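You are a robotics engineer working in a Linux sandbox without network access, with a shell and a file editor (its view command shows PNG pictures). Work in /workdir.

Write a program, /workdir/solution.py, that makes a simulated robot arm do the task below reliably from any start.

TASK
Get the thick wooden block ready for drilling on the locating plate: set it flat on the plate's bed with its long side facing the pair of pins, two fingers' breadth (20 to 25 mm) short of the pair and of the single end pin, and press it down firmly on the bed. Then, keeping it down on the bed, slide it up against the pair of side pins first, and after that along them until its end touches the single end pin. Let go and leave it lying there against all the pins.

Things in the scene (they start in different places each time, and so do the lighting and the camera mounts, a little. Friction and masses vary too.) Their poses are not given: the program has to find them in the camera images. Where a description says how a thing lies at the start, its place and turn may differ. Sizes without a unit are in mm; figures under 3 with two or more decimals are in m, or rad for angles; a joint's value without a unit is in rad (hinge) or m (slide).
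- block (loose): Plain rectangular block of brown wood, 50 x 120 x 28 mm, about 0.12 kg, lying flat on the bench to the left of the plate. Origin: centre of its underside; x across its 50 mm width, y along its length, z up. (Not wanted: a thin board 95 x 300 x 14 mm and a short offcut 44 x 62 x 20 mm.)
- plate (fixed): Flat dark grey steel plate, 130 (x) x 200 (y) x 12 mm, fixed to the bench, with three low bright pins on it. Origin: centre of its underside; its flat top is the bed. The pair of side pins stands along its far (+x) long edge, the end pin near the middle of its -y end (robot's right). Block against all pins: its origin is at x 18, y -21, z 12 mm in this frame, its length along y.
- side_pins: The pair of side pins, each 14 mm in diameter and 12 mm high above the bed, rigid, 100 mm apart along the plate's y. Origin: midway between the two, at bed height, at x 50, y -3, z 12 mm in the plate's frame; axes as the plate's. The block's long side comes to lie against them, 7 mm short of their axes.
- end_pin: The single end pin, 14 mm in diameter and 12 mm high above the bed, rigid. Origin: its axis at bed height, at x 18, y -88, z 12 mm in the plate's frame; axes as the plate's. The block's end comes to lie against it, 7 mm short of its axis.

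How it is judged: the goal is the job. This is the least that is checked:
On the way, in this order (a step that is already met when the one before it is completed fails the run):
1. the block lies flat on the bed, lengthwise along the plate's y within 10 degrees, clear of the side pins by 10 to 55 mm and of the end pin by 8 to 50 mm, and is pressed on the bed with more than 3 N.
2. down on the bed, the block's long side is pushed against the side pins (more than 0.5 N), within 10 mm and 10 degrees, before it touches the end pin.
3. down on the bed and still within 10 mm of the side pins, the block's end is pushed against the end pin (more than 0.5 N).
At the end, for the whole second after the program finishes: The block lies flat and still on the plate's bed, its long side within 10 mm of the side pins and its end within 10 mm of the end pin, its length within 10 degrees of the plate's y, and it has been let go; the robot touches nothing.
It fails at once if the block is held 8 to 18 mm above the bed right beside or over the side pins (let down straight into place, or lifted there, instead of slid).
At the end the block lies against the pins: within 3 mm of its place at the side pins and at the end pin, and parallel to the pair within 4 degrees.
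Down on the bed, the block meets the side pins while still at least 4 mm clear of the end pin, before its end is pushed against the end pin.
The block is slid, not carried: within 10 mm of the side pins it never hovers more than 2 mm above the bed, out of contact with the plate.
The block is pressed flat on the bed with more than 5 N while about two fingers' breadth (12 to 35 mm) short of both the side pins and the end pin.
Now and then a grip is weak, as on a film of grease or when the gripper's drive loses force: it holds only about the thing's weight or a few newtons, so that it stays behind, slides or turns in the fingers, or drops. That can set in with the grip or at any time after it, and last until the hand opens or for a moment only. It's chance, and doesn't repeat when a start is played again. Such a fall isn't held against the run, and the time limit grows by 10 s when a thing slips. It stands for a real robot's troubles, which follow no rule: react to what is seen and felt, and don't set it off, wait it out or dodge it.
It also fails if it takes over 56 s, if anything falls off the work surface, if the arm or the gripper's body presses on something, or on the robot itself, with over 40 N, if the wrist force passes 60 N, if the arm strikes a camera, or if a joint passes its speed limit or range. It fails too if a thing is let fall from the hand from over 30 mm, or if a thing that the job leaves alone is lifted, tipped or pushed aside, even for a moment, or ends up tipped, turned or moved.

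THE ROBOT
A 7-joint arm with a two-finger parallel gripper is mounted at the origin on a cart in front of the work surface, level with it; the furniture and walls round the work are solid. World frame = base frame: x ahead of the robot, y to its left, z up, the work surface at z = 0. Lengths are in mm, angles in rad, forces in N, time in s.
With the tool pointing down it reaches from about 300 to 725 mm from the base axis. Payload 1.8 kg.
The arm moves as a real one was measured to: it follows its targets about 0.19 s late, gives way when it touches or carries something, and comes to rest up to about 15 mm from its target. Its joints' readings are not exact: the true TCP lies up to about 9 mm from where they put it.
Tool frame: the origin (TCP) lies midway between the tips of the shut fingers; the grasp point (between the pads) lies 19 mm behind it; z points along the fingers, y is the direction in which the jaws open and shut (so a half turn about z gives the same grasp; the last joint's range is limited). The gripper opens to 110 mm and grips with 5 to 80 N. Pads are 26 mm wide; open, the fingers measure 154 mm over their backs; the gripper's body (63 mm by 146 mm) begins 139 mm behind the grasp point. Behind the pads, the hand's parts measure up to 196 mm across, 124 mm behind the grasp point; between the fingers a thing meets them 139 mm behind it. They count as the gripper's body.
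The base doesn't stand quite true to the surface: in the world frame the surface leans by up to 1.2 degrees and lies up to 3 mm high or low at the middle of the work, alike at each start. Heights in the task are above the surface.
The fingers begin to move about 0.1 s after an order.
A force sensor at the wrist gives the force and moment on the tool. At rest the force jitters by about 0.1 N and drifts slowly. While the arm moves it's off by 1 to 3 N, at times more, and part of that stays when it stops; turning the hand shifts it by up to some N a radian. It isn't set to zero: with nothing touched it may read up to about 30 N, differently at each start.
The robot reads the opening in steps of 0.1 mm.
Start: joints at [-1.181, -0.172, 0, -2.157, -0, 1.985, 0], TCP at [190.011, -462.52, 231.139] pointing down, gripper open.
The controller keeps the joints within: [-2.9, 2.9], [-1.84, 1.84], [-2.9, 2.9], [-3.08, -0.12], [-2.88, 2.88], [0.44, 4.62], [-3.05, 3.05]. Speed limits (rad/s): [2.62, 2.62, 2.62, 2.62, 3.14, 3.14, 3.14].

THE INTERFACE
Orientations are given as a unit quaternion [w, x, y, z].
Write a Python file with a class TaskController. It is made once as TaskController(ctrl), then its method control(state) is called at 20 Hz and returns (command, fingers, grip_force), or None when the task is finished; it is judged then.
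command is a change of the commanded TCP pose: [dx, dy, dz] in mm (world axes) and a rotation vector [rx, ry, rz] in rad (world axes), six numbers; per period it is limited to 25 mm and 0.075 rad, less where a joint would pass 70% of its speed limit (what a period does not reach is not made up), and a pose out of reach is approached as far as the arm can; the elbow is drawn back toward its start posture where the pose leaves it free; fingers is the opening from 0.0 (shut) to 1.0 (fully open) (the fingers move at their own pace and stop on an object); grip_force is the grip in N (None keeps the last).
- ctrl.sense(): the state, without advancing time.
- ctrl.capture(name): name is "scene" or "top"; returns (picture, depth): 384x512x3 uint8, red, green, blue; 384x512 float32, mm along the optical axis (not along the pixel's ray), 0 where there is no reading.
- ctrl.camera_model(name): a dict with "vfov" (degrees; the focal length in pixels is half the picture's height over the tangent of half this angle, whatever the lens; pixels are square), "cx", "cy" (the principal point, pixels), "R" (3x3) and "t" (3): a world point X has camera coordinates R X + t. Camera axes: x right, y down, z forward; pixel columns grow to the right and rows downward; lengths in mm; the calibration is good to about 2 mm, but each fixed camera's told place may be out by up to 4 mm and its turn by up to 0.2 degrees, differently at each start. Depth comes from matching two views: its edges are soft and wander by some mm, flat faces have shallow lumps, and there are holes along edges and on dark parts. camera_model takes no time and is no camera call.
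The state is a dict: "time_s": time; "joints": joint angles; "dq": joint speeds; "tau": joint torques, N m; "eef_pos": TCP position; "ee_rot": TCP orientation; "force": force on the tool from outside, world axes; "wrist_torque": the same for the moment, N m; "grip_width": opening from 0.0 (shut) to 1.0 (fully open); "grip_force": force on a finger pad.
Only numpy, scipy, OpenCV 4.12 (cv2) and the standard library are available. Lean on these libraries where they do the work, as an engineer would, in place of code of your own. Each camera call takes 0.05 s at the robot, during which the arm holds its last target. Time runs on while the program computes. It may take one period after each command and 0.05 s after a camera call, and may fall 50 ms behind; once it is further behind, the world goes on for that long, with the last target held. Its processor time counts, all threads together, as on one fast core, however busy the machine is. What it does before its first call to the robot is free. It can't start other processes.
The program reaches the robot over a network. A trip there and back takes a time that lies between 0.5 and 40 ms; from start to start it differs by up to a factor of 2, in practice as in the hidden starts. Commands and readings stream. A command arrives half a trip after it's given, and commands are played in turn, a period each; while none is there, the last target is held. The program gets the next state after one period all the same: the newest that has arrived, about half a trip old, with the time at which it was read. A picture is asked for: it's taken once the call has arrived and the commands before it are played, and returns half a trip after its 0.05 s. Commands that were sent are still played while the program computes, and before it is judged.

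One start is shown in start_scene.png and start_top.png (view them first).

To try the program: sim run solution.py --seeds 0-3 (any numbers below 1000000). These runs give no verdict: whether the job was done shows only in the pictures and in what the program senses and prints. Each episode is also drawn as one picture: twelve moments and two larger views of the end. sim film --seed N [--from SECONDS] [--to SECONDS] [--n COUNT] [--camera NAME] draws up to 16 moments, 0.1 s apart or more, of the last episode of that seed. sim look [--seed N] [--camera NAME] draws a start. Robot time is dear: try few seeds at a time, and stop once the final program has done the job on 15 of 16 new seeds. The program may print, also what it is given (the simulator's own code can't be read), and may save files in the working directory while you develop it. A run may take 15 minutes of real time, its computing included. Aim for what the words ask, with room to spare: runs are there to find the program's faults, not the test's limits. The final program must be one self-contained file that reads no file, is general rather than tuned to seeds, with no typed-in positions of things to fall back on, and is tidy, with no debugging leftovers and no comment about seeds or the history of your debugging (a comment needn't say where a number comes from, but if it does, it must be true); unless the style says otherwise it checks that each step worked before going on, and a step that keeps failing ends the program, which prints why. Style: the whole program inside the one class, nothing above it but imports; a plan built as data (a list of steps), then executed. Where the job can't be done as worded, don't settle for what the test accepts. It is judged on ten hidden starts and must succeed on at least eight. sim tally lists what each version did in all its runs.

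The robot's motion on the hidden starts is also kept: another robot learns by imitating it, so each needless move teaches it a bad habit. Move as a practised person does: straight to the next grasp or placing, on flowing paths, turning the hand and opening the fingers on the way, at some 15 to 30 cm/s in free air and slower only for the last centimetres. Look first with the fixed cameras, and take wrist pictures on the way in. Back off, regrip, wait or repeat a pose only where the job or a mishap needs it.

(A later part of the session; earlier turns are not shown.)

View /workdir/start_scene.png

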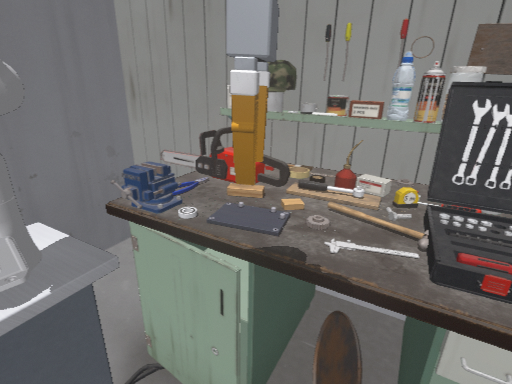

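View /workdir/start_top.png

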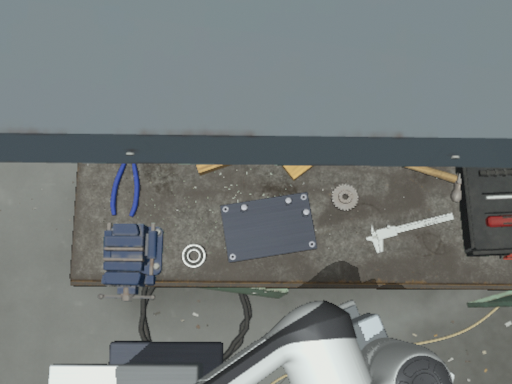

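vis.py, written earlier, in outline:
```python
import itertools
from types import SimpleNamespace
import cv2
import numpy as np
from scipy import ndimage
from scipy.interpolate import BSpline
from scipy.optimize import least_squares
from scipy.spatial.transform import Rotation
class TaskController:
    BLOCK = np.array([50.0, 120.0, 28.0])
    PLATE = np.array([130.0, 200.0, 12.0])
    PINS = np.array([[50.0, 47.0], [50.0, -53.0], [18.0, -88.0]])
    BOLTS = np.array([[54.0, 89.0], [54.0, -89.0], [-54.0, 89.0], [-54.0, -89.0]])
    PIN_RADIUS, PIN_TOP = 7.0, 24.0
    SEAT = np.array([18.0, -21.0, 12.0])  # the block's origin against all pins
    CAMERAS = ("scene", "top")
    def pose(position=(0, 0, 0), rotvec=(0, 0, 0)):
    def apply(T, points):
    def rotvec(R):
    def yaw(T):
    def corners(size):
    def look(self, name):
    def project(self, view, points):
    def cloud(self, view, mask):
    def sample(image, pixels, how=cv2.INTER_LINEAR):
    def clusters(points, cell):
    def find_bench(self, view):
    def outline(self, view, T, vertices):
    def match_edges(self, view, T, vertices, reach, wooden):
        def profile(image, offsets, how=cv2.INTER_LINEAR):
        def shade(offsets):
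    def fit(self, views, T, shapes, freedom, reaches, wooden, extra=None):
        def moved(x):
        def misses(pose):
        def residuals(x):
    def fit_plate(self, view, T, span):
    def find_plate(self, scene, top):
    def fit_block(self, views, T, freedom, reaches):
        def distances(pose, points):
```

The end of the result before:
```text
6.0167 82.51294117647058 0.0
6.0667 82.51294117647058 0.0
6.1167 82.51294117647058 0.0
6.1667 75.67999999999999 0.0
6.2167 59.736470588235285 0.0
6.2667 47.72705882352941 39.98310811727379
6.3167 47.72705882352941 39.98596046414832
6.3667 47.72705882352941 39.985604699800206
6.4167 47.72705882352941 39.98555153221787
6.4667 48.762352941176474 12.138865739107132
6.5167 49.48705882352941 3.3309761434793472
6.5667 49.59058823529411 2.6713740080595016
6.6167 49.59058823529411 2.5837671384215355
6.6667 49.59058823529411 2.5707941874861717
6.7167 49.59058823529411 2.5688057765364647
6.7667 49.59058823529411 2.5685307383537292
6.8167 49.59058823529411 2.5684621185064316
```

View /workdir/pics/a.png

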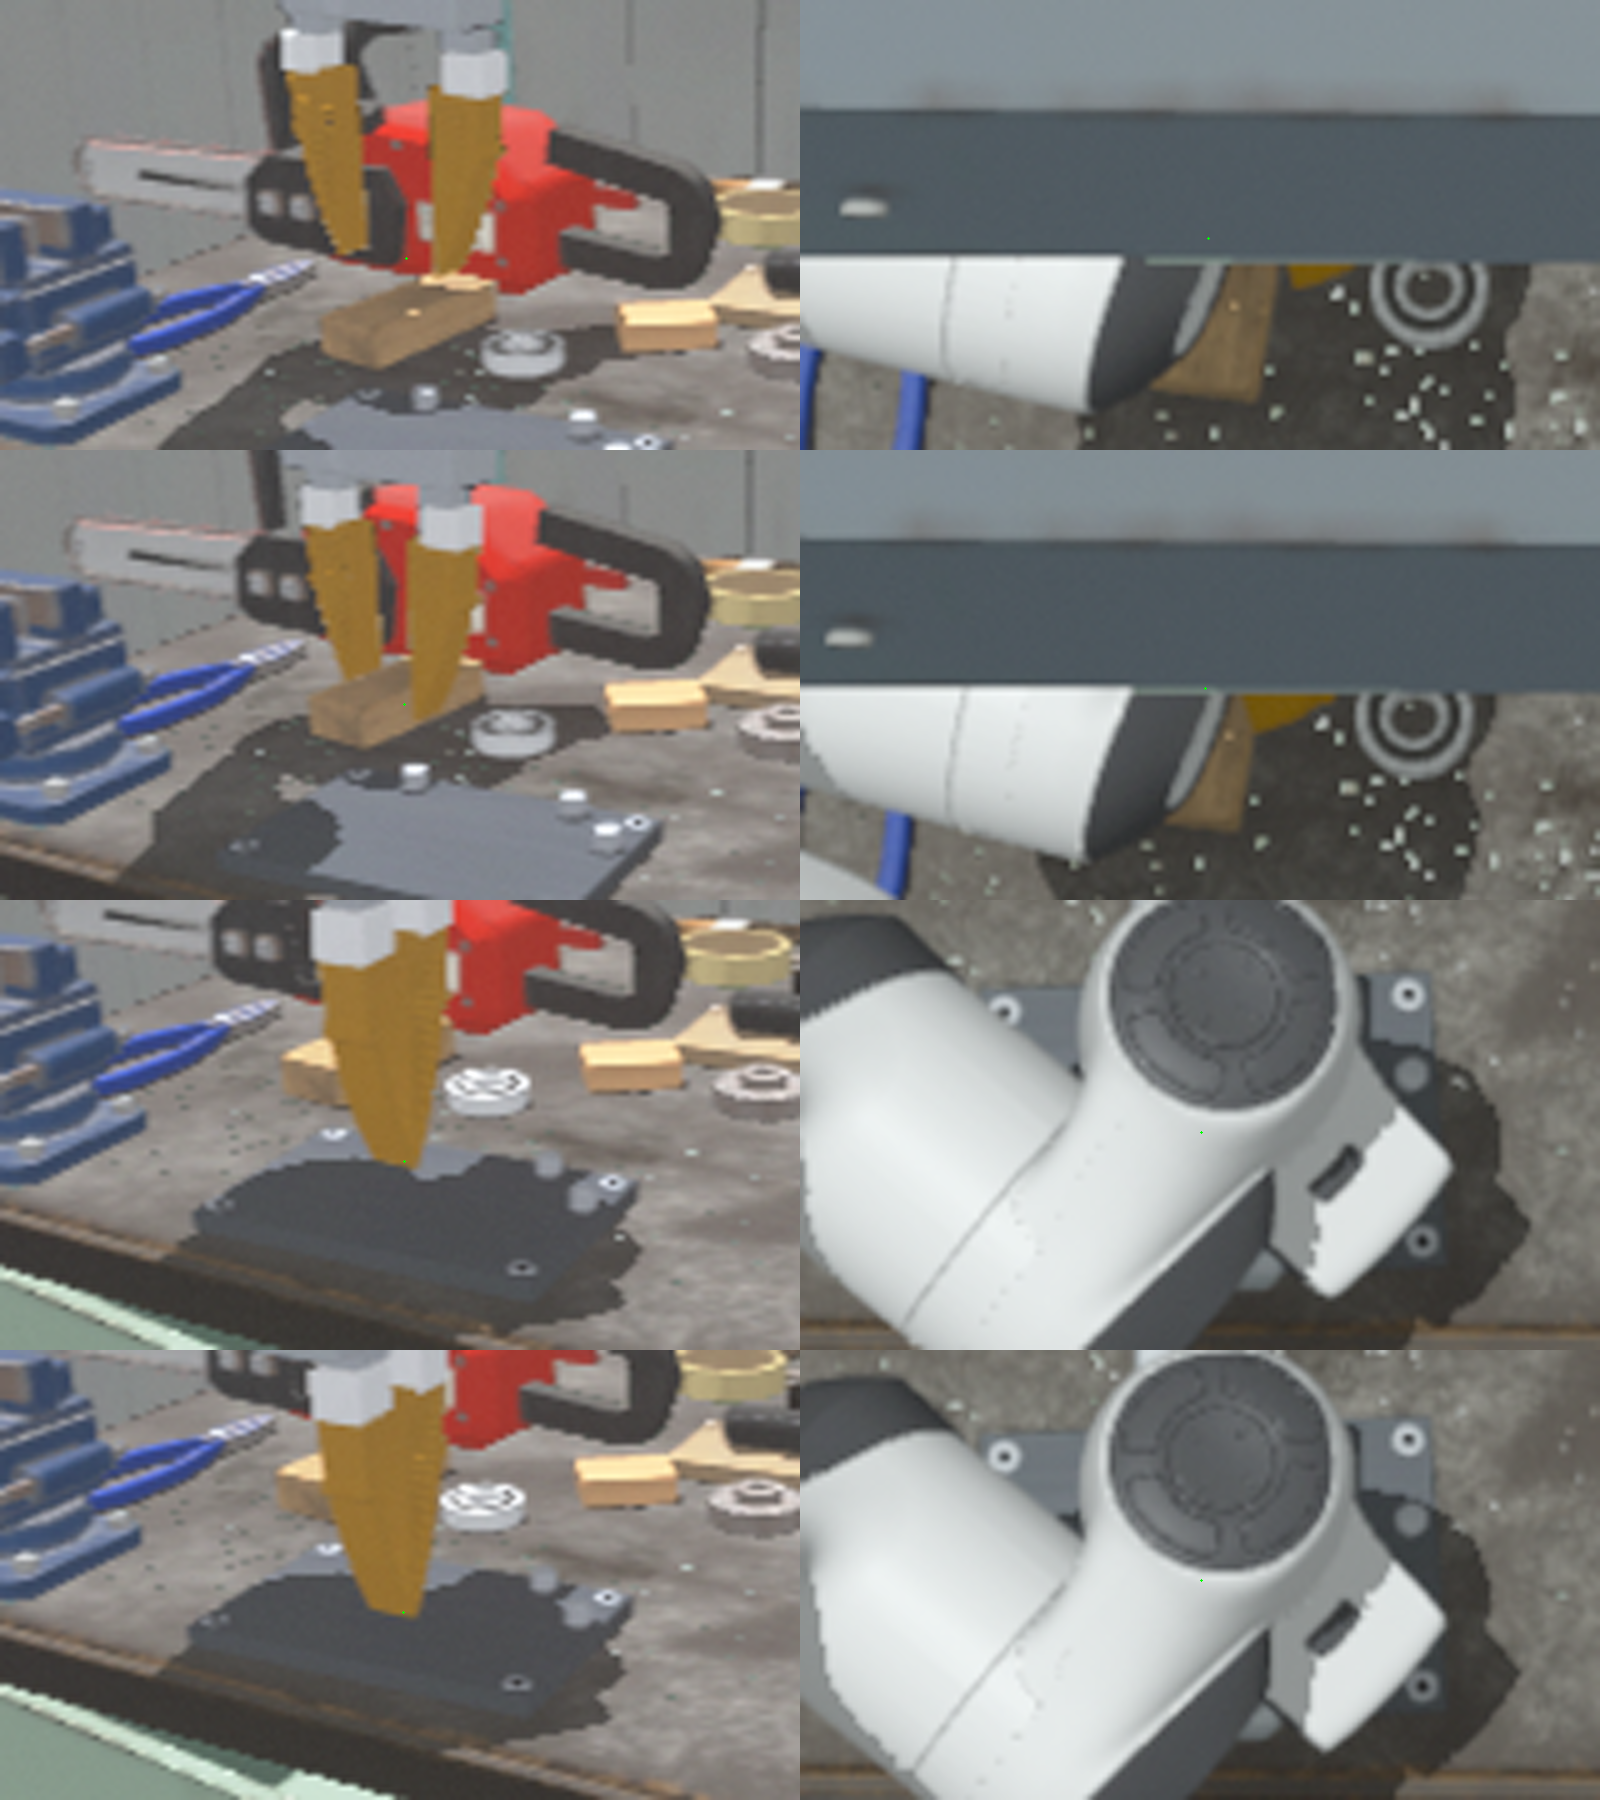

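```bash
cd /workdir; cat > dyn.py <<'E'
import pickle,numpy as np,sys
from vis import TaskController as C
from scipy.spatial.transform import Rotation
from scipy.optimize import least_squares
from scipy.ndimage import gaussian_filter1d as gf
np.set_printoptions(precision=2,suppress=True,linewidth=200)
DH=[(0,333,0),(0,0,-1),(0,316,1),(82.5,0,1),(-82.5,384,-1),(0,0,1),(88,0,1)]
def jac(q,p):
    T=np.eye(4);J=[]
    for (a,d,al),x in zip(DH,q):
        T=T@C.pose((a,0,0),(al*np.pi/2,0,0))@C.pose((0,0,d),(0,0,x));J.append(np.r_[np.cross(T[:3,2],p-T[:3,3])/1000,T[:3,2]])
    return np.array(J).T,T
def prep(fn):
    L=pickle.load(open(fn,'rb'))[0]
    l=L[0];W=np.eye(4);W[:3,:3]=Rotation.from_quat(np.roll(l['ee_rot'],-1)).as_matrix();W[:3,3]=l['eef_pos'];R=(W@np.linalg.inv(l['hand']))[:3,:3]
    for i,l in enumerate(L):
        l['J'],T=jac(l['joints'],l['eef_pos']);l['tool']=C.apply(np.linalg.inv(T),l['eef_pos'])
        l['e']=np.array([np.r_[R@(c-l['hand'])[:3,3]/1000,R@C.rotvec(c[:3,:3]@l['hand'][:3,:3].T)] for c in (L[max(i-k,0)]['cmd'] for k in range(4))])
    return L
if __name__=='__main__':
    L=prep('data/ident.pkl');print(L[0]['tool'],L[100]['tool'],L[250]['tool'])
    for l in L[:230:6]:print('%.2f'%l['time_s'],l['joints'],l['dq'])
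    dq=np.array([l['dq'] for l in L]);ddq=gf(np.gradient(dq,.05,axis=0),.7,axis=0);J=np.array([l['J'] for l in L]);E=np.array([l['e'] for l in L]);t=np.array([l['time_s'] for l in L])
    F=np.array([l['force'] for l in L]);F=(F-F[np.searchsorted(t,13.3)])*((t>13.7)&(t<23.5))[:,None]
    Q=np.array([l['joints'] for l in L]);Jt=J.transpose(0,2,1)
    def model(p):
        kx,kr,kq,f,d,m,dx,dl,w,mx=p[0],p[1],p[2:9],p[9:16],p[16:23],p[23:30],p[30],p[31],p[32],p[33]
        s=np.zeros_like(Q)
        for i in range(1,len(Q)):
            D=Q[i]-Q[i-1];s[i]=np.sign(D)+(s[i-1]-np.sign(D))*np.exp(-abs(D)/w)
        K=Jt@np.diag([kx]*3+[kr]*3)@J+np.diag(kq)
        tau=f*s+d*dq+m*ddq+(Jt@np.diag([dx]*3+[2]*3)@J@dq[...,None]+Jt@np.diag([mx]*3+[0]*3)@J@ddq[...,None]-Jt[:,:,:3]@F[...,None])[...,0]
        return (J@np.linalg.solve(K,tau[...,None]))[...,0]-(E[:,1]+(dl-1)*(E[:,2]-E[:,1]))
    p0=np.r_[400,15,40,30,50,25,35,25,10,[.8]*4,[.3]*3,4,6,5,5,3,2,1,1,1,1,.5,.05,.05,.02,37,1.3,.001,2]
    sc=np.array([1000]*3+[200]*3)
    r=least_squares(lambda x:np.r_[(model(p0*np.exp(x))*sc).ravel(),3*x],np.zeros(len(p0)),loss='soft_l1');p=p0*np.exp(r.x)
    print(p[:2],p[2:9],p[9:16],p[16:23],p[23:30],p[30:]*(1,1,1000,1),sep='\n');e=model(p)*sc;print(e.std(0),e[t<13].std(0),e.mean(0))
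E
python3 dyn.py
```

```text
[ -0.   -0.  348.3] [ -0.   -0.  348.3] [ -0.   -0.  348.3]
0.00 [-1.18 -0.17  0.   -2.16 -0.    1.99  0.  ] [-0. -0. -0. -0.  0.  0.  0.]
0.64 [-1.18 -0.17  0.01 -2.16 -0.    1.99  0.  ] [ 0.05  0.    0.07 -0.02  0.    0.    0.  ]
0.94 [-1.13 -0.17  0.05 -2.2   0.    2.01 -0.  ] [ 0.28  0.    0.24 -0.24  0.02  0.22 -0.02]
1.24 [-1.02 -0.17  0.14 -2.28  0.02  2.1  -0.01] [ 0.41  0.03  0.32 -0.24  0.06  0.32 -0.04]
1.54 [-0.89 -0.12  0.23 -2.31  0.02  2.2  -0.02] [ 0.44  0.33  0.3   0.    0.    0.38 -0.03]
1.84 [-0.76  0.02  0.31 -2.27  0.01  2.29 -0.03] [ 0.42  0.55  0.17  0.33 -0.19  0.19 -0.  ]
2.14 [-0.64  0.18  0.33 -2.14 -0.06  2.31 -0.03] [ 0.36  0.52 -0.    0.45 -0.2   0.03 -0.03]
2.44 [-0.57  0.3   0.33 -2.03 -0.09  2.32 -0.04] [ 0.18  0.22 -0.08  0.21 -0.02 -0.   -0.05]
2.74 [-0.53  0.32  0.29 -2.01 -0.09  2.32 -0.06] [ 0.08 -0.   -0.11  0.02 -0.   -0.   -0.04]
3.04 [-0.51  0.32  0.26 -2.   -0.09  2.32 -0.06] [ 0.1   0.   -0.1   0.01 -0.   -0.   -0.02]
3.34 [-0.48  0.32  0.24 -2.   -0.09  2.32 -0.07] [ 0.07  0.   -0.08  0.01  0.01 -0.   -0.04]
3.64 [-0.46  0.32  0.21 -2.   -0.08  2.32 -0.09] [ 0.06 -0.   -0.07  0.    0.06  0.02 -0.05]
3.94 [-0.44  0.32  0.19 -2.   -0.06  2.32 -0.1 ] [ 0.06 -0.   -0.06  0.    0.04  0.01 -0.03]
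4.37 [-0.42  0.32  0.17 -2.   -0.05  2.33 -0.1 ] [ 0.03  0.   -0.03  0.    0.01  0.   -0.01]
4.67 [-0.41  0.34  0.16 -2.   -0.05  2.34 -0.11] [ 0.06  0.13 -0.06 -0.    0.    0.14 -0.  ]
4.97 [-0.39  0.39  0.14 -2.   -0.05  2.39 -0.11] [ 0.05  0.16 -0.05 -0.    0.    0.14 -0.  ]
5.27 [-0.38  0.41  0.12 -2.   -0.04  2.41 -0.11] [ 0.03  0.   -0.04 -0.    0.02  0.02 -0.01]
5.57 [-0.37  0.41  0.11 -2.   -0.04  2.41 -0.11] [ 0.04  0.   -0.04 -0.    0.01  0.   -0.01]
5.87 [-0.35  0.41  0.1  -2.   -0.04  2.41 -0.12] [ 0.03  0.   -0.03 -0.    0.01  0.   -0.01]
6.17 [-0.35  0.41  0.09 -2.01 -0.03  2.42 -0.12] [ 0.03 -0.   -0.03 -0.01  0.01  0.01 -0.01]
6.47 [-0.34  0.41  0.09 -2.01 -0.03  2.42 -0.12] [ 0.02 -0.   -0.03 -0.    0.01 -0.   -0.01]
6.77 [-0.33  0.41  0.08 -2.01 -0.02  2.42 -0.12] [ 0.02 -0.   -0.02  0.    0.01  0.   -0.01]
7.19 [-0.33  0.4   0.07 -2.01 -0.02  2.42 -0.13] [ 0.01 -0.01 -0.01 -0.    0.01 -0.   -0.01]
7.49 [-0.32  0.38  0.07 -2.01 -0.01  2.41 -0.13] [ 0.01 -0.18 -0.01  0.    0.02 -0.11 -0.01]
7.79 [-0.32  0.32  0.07 -2.01 -0.01  2.36 -0.13] [ 0.01 -0.17 -0.01  0.    0.01 -0.15 -0.01]
8.09 [-0.31  0.3   0.06 -2.01 -0.01  2.35 -0.13] [ 0.02  0.   -0.02 -0.    0.   -0.01 -0.  ]
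8.52 [-0.31  0.3   0.05 -2.01 -0.    2.35 -0.13] [ 0.01  0.   -0.06 -0.02  0.07  0.    0.04]
8.82 [-0.31  0.28  0.01 -2.05  0.02  2.35 -0.01] [ 0.   -0.16 -0.24 -0.25  0.06  0.    0.7 ]
9.12 [-0.32  0.21 -0.07 -2.14  0.03  2.35  0.25] [-0.11 -0.26 -0.25 -0.36  0.02  0.06  0.99]
9.42 [-0.37  0.14 -0.14 -2.24  0.03  2.37  0.54] [-0.18 -0.2  -0.19 -0.28  0.    0.06  0.92]
9.72 [-0.42  0.09 -0.17 -2.31  0.03  2.38  0.77] [-0.15 -0.11 -0.06 -0.14  0.    0.02  0.54]
10.02 [-0.45  0.08 -0.18 -2.33  0.03  2.38  0.85] [-0.   -0.01  0.   -0.02  0.    0.    0.09]
10.32 [-0.46  0.08 -0.17 -2.33  0.03  2.38  0.86] [-0.05  0.    0.06 -0.    0.    0.    0.01]
10.62 [-0.47  0.08 -0.15 -2.34  0.03  2.4   0.86] [-0.05  0.01  0.06 -0.1   0.    0.16 -0.  ]
10.92 [-0.49  0.1  -0.13 -2.36  0.03  2.45  0.86] [-0.05  0.1   0.05 -0.02  0.    0.08  0.  ]
11.22 [-0.5   0.11 -0.12 -2.36  0.03  2.46  0.86] [-0.05  0.    0.04  0.    0.02  0.04 -0.  ]
11.52 [-0.51  0.11 -0.11 -2.37  0.04  2.48  0.86] [-0.04  0.01  0.04 -0.03  0.03  0.06 -0.  ]
11.82 [-0.52  0.11 -0.1  -2.38  0.05  2.49  0.86] [-0.03  0.    0.03 -0.02  0.    0.02  0.01]
12.24 [-0.54  0.11 -0.09 -2.38  0.05  2.49  0.87] [-0.01  0.    0.01  0.    0.    0.   -0.  ]
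[192.71   4.39]
[140.49  59.22 166.56   0.99  17.54  17.4   77.84]
[0.36 0.55 0.41 0.26 0.31 0.36 1.46]
[ 5.05 10.6   3.5   1.02  0.77  1.63  1.35]
[1.08 0.81 0.45 0.03 0.04 0.04 0.02]
[21.09  2.89  0.29  1.49]
[3.12 2.07 2.34 1.55 1.53 1.  ] [2.53 1.84 1.92 1.9  1.5  0.91] [-0.47 -0.12 -1.94  0.1   0.83  0.31]
```

```bash
cd /workdir; cat > dyn2.py <<'E'
import os;os.environ['OPENBLAS_NUM_THREADS']='1'
from dyn import *
L=prep('data/ident.pkl')
dq=np.array([l['dq'] for l in L]);ddq=gf(np.gradient(dq,.05,axis=0),.7,axis=0);J=np.array([l['J'] for l in L]);E=np.array([l['e'] for l in L]);t=np.array([l['time_s'] for l in L])
F=np.array([l['force'] for l in L]);F=(F-F[np.searchsorted(t,13.3)])*((t>13.7)&(t<23.5))[:,None]
Q=np.array([l['joints'] for l in L]);Jt=J.transpose(0,2,1)
Jf=np.array([jac(l['joints'],l['eef_pos']+(0,0,241))[0] for l in L]);Jft=Jf.transpose(0,2,1)
def model(p,o):
    kx,kr,kq,f,d,m,dx,dl,w,mx=p[0],p[1],p[2:9],p[9:16],p[16:23],p[23:30],p[30],p[31],p[32],p[33]
    s=np.zeros_like(Q)
    for i in range(1,len(Q)):
        D=Q[i]-Q[i-1];s[i]=np.sign(D)+(s[i-1]-np.sign(D))*np.exp(-abs(D)/w)
    K=Jft@np.diag([kx]*3+[kr]*3)@Jf+np.diag(kq)
    tau=f*s+d*dq+m*ddq+(Jft@np.diag([dx]*3+[2]*3)@Jf@dq[...,None]+Jft@np.diag([mx]*3+[0]*3)@Jf@ddq[...,None]-Jt[:,:,:3]@(F+(0,0,o[0]))[...,None])[...,0]
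    return (J@np.linalg.solve(K,tau[...,None]))[...,0]-(E[:,1]+(dl-1)*(E[:,2]-E[:,1]))+o[1:]/sc
p0=np.r_[400,15,40,30,50,25,35,25,10,[.8]*4,[.3]*3,4,6,5,5,3,2,1,1,1,1,.5,.05,.05,.02,37,1.5,.001,2]
sc=np.array([1000]*3+[200]*3);n=len(p0)
for reg in (3,30):
    r=least_squares(lambda x:np.r_[(model(p0*np.exp(x[:n]),x[n:])*sc).ravel(),2*x,reg*x[:9]],np.zeros(n+7),loss='soft_l1');p=p0*np.exp(r.x[:n])
    print(p[:2],p[2:9],p[9:16],p[16:23],p[23:30],p[30:]*(1,1,1000,1),r.x[n:],sep='\n');e=model(p,r.x[n:])*sc;print(e.std(0),e[t<13].std(0),e.mean(0))
for i in range(0,260,5):print('%.2f'%t[i],e[i])
E
python3 dyn2.py
```

```text
[424.54  14.95]
[41.23 28.24 31.03 23.68 55.8  24.99 11.74]
[0.51 0.97 0.42 0.67 0.69 0.73 0.43]
[4.89 7.59 3.33 5.23 9.99 1.22 1.13]
[0.85 0.92 0.46 0.04 0.05 0.04 0.01]
[39.12  2.59  0.15  4.48]
[-1.24 -2.99  2.   -1.19  1.08 -0.04 -1.  ]
[1.77 1.39 1.22 0.76 1.   0.95] [1.54 1.09 1.22 0.74 0.86 0.63] [ 0.19  0.04 -0.03  0.05 -0.05  0.12]
[413.12  15.  ]
[39.65 29.06 49.06 24.69 45.39 25.15 10.15]
[0.45 0.97 0.68 0.67 0.63 0.73 0.39]
[4.31 7.7  4.43 5.37 7.79 1.21 0.97]
[0.87 0.92 0.66 0.04 0.05 0.04 0.01]
[37.8   2.59  0.15  4.37]
[-0.98 -2.81  1.76 -0.71  0.93 -0.12 -0.91]
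[1.78 1.39 1.22 0.75 1.02 0.97] [1.52 1.1  1.23 0.72 0.88 0.64] [ 0.19  0.03 -0.04  0.04 -0.05  0.15]
0.00 [-2.96  0.61  1.38  0.38 -0.38 -1.36]
0.59 [ 0.22  0.87  2.82  0.58  0.33 -1.34]
0.84 [-0.45 -2.24  0.26  0.53  2.3   0.65]
1.09 [ 1.85 -0.57  0.79  0.97  0.49  0.86]
1.34 [ 1.69 -2.67 -0.27  0.81  0.82  0.72]
1.59 [ 1.45 -1.16 -0.34  2.24 -0.59 -0.61]
1.84 [ 0.66 -3.49  0.85  0.73 -0.18  0.1 ]
2.09 [ 0.92 -1.68  1.57  0.72 -0.65  0.02]
2.34 [ 0.32  0.88  1.35  1.54 -1.27 -0.91]
2.59 [-0.44  1.87  0.27  1.33 -0.66 -0.71]
2.84 [ 0.04  0.34 -0.89  0.13 -0.02 -0.02]
3.09 [-2.01 -0.56  0.22 -0.68  1.15  0.26]
3.34 [-4.51 -0.5   1.22 -0.96  2.41  0.38]
3.59 [-0.82  0.76  0.64  0.16 -0.42 -0.34]
3.84 [-1.05  0.79  1.31  0.01 -0.53 -0.32]
4.09 [-1.72  0.86  0.95  0.03 -0.55 -0.09]
4.47 [ 0.77  0.17  0.89 -0.14 -0.34 -0.05]
4.72 [ 3.16 -0.19  1.35  0.33  0.   -0.11]
4.97 [-0.03 -0.    0.33 -0.16 -0.07  0.11]
5.22 [-0.03  0.28 -0.88  0.07 -0.42 -0.19]
5.47 [ 1.03  0.02 -2.3   0.04 -0.29 -0.06]
5.72 [ 3.63 -0.55 -2.69  0.1  -0.23 -0.05]
5.97 [ 3.3  -0.21 -3.32  0.16 -0.24 -0.09]
6.22 [ 1.41 -0.35 -0.72 -0.16 -0.38 -0.08]
6.47 [ 1.19 -0.17 -0.4  -0.16 -0.41 -0.27]
6.72 [ 0.34  0.12 -0.29 -0.05  0.26 -0.12]
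7.09 [-0.53  0.12  0.96  0.14  1.27 -0.22]
7.34 [ 4.81 -1.14 -1.29 -1.03 -3.08 -0.26]
7.59 [ 0.72 -1.29 -0.7  -0.93 -1.43 -0.52]
7.84 [ 0.63 -0.51  0.3  -0.7  -0.92 -0.3 ]
8.09 [-0.08 -0.32  2.83 -0.8  -0.98 -0.21]
8.47 [ 0.4  -1.48  0.76 -0.26 -0.78  1.23]
8.72 [-1.07  0.    0.24  0.13  1.22 -0.9 ]
8.97 [-4.22  0.86  1.77  1.39  3.57 -0.17]
9.22 [ 0.74 -2.22  0.8  -0.47 -0.03  0.19]
9.47 [ 0.63 -0.93  0.22  0.01 -0.13  0.3 ]
9.72 [ 0.69  0.44 -0.23  0.13  0.06  0.44]
9.97 [-0.74 -1.29 -0.36 -0.21  0.42 -0.59]
10.22 [-0.37 -0.34 -0.46 -0.21  0.57 -0.31]
10.47 [-0.77  0.36  0.79 -0.17  0.49  0.04]
10.72 [-1.78 -1.2   0.34 -0.96  1.77  1.  ]
10.97 [-0.59  0.85 -0.95  0.14  0.29  0.68]
11.22 [0.19 0.4  0.18 0.38 0.13 1.51]
11.47 [-0.3   1.02  0.16  0.57  0.06  1.42]
11.72 [ 0.11  0.72 -0.31  0.21  0.22 -0.07]
11.97 [-0.04  0.41 -0.11 -0.03  0.24 -0.29]
12.34 [-0.1   0.51 -0.29  0.05  0.41 -0.19]
12.59 [-0.32  0.03 -0.34 -0.16  0.54  0.2 ]
12.84 [-0.67 -0.09 -0.56 -0.23  0.63  1.26]
13.09 [-0.86 -0.21 -0.4  -0.31  0.66  1.32]
13.34 [-0.77 -0.58 -0.34 -0.39  0.58  1.97]
13.59 [-0.93 -0.52 -0.6  -0.38  0.71  2.17]
```

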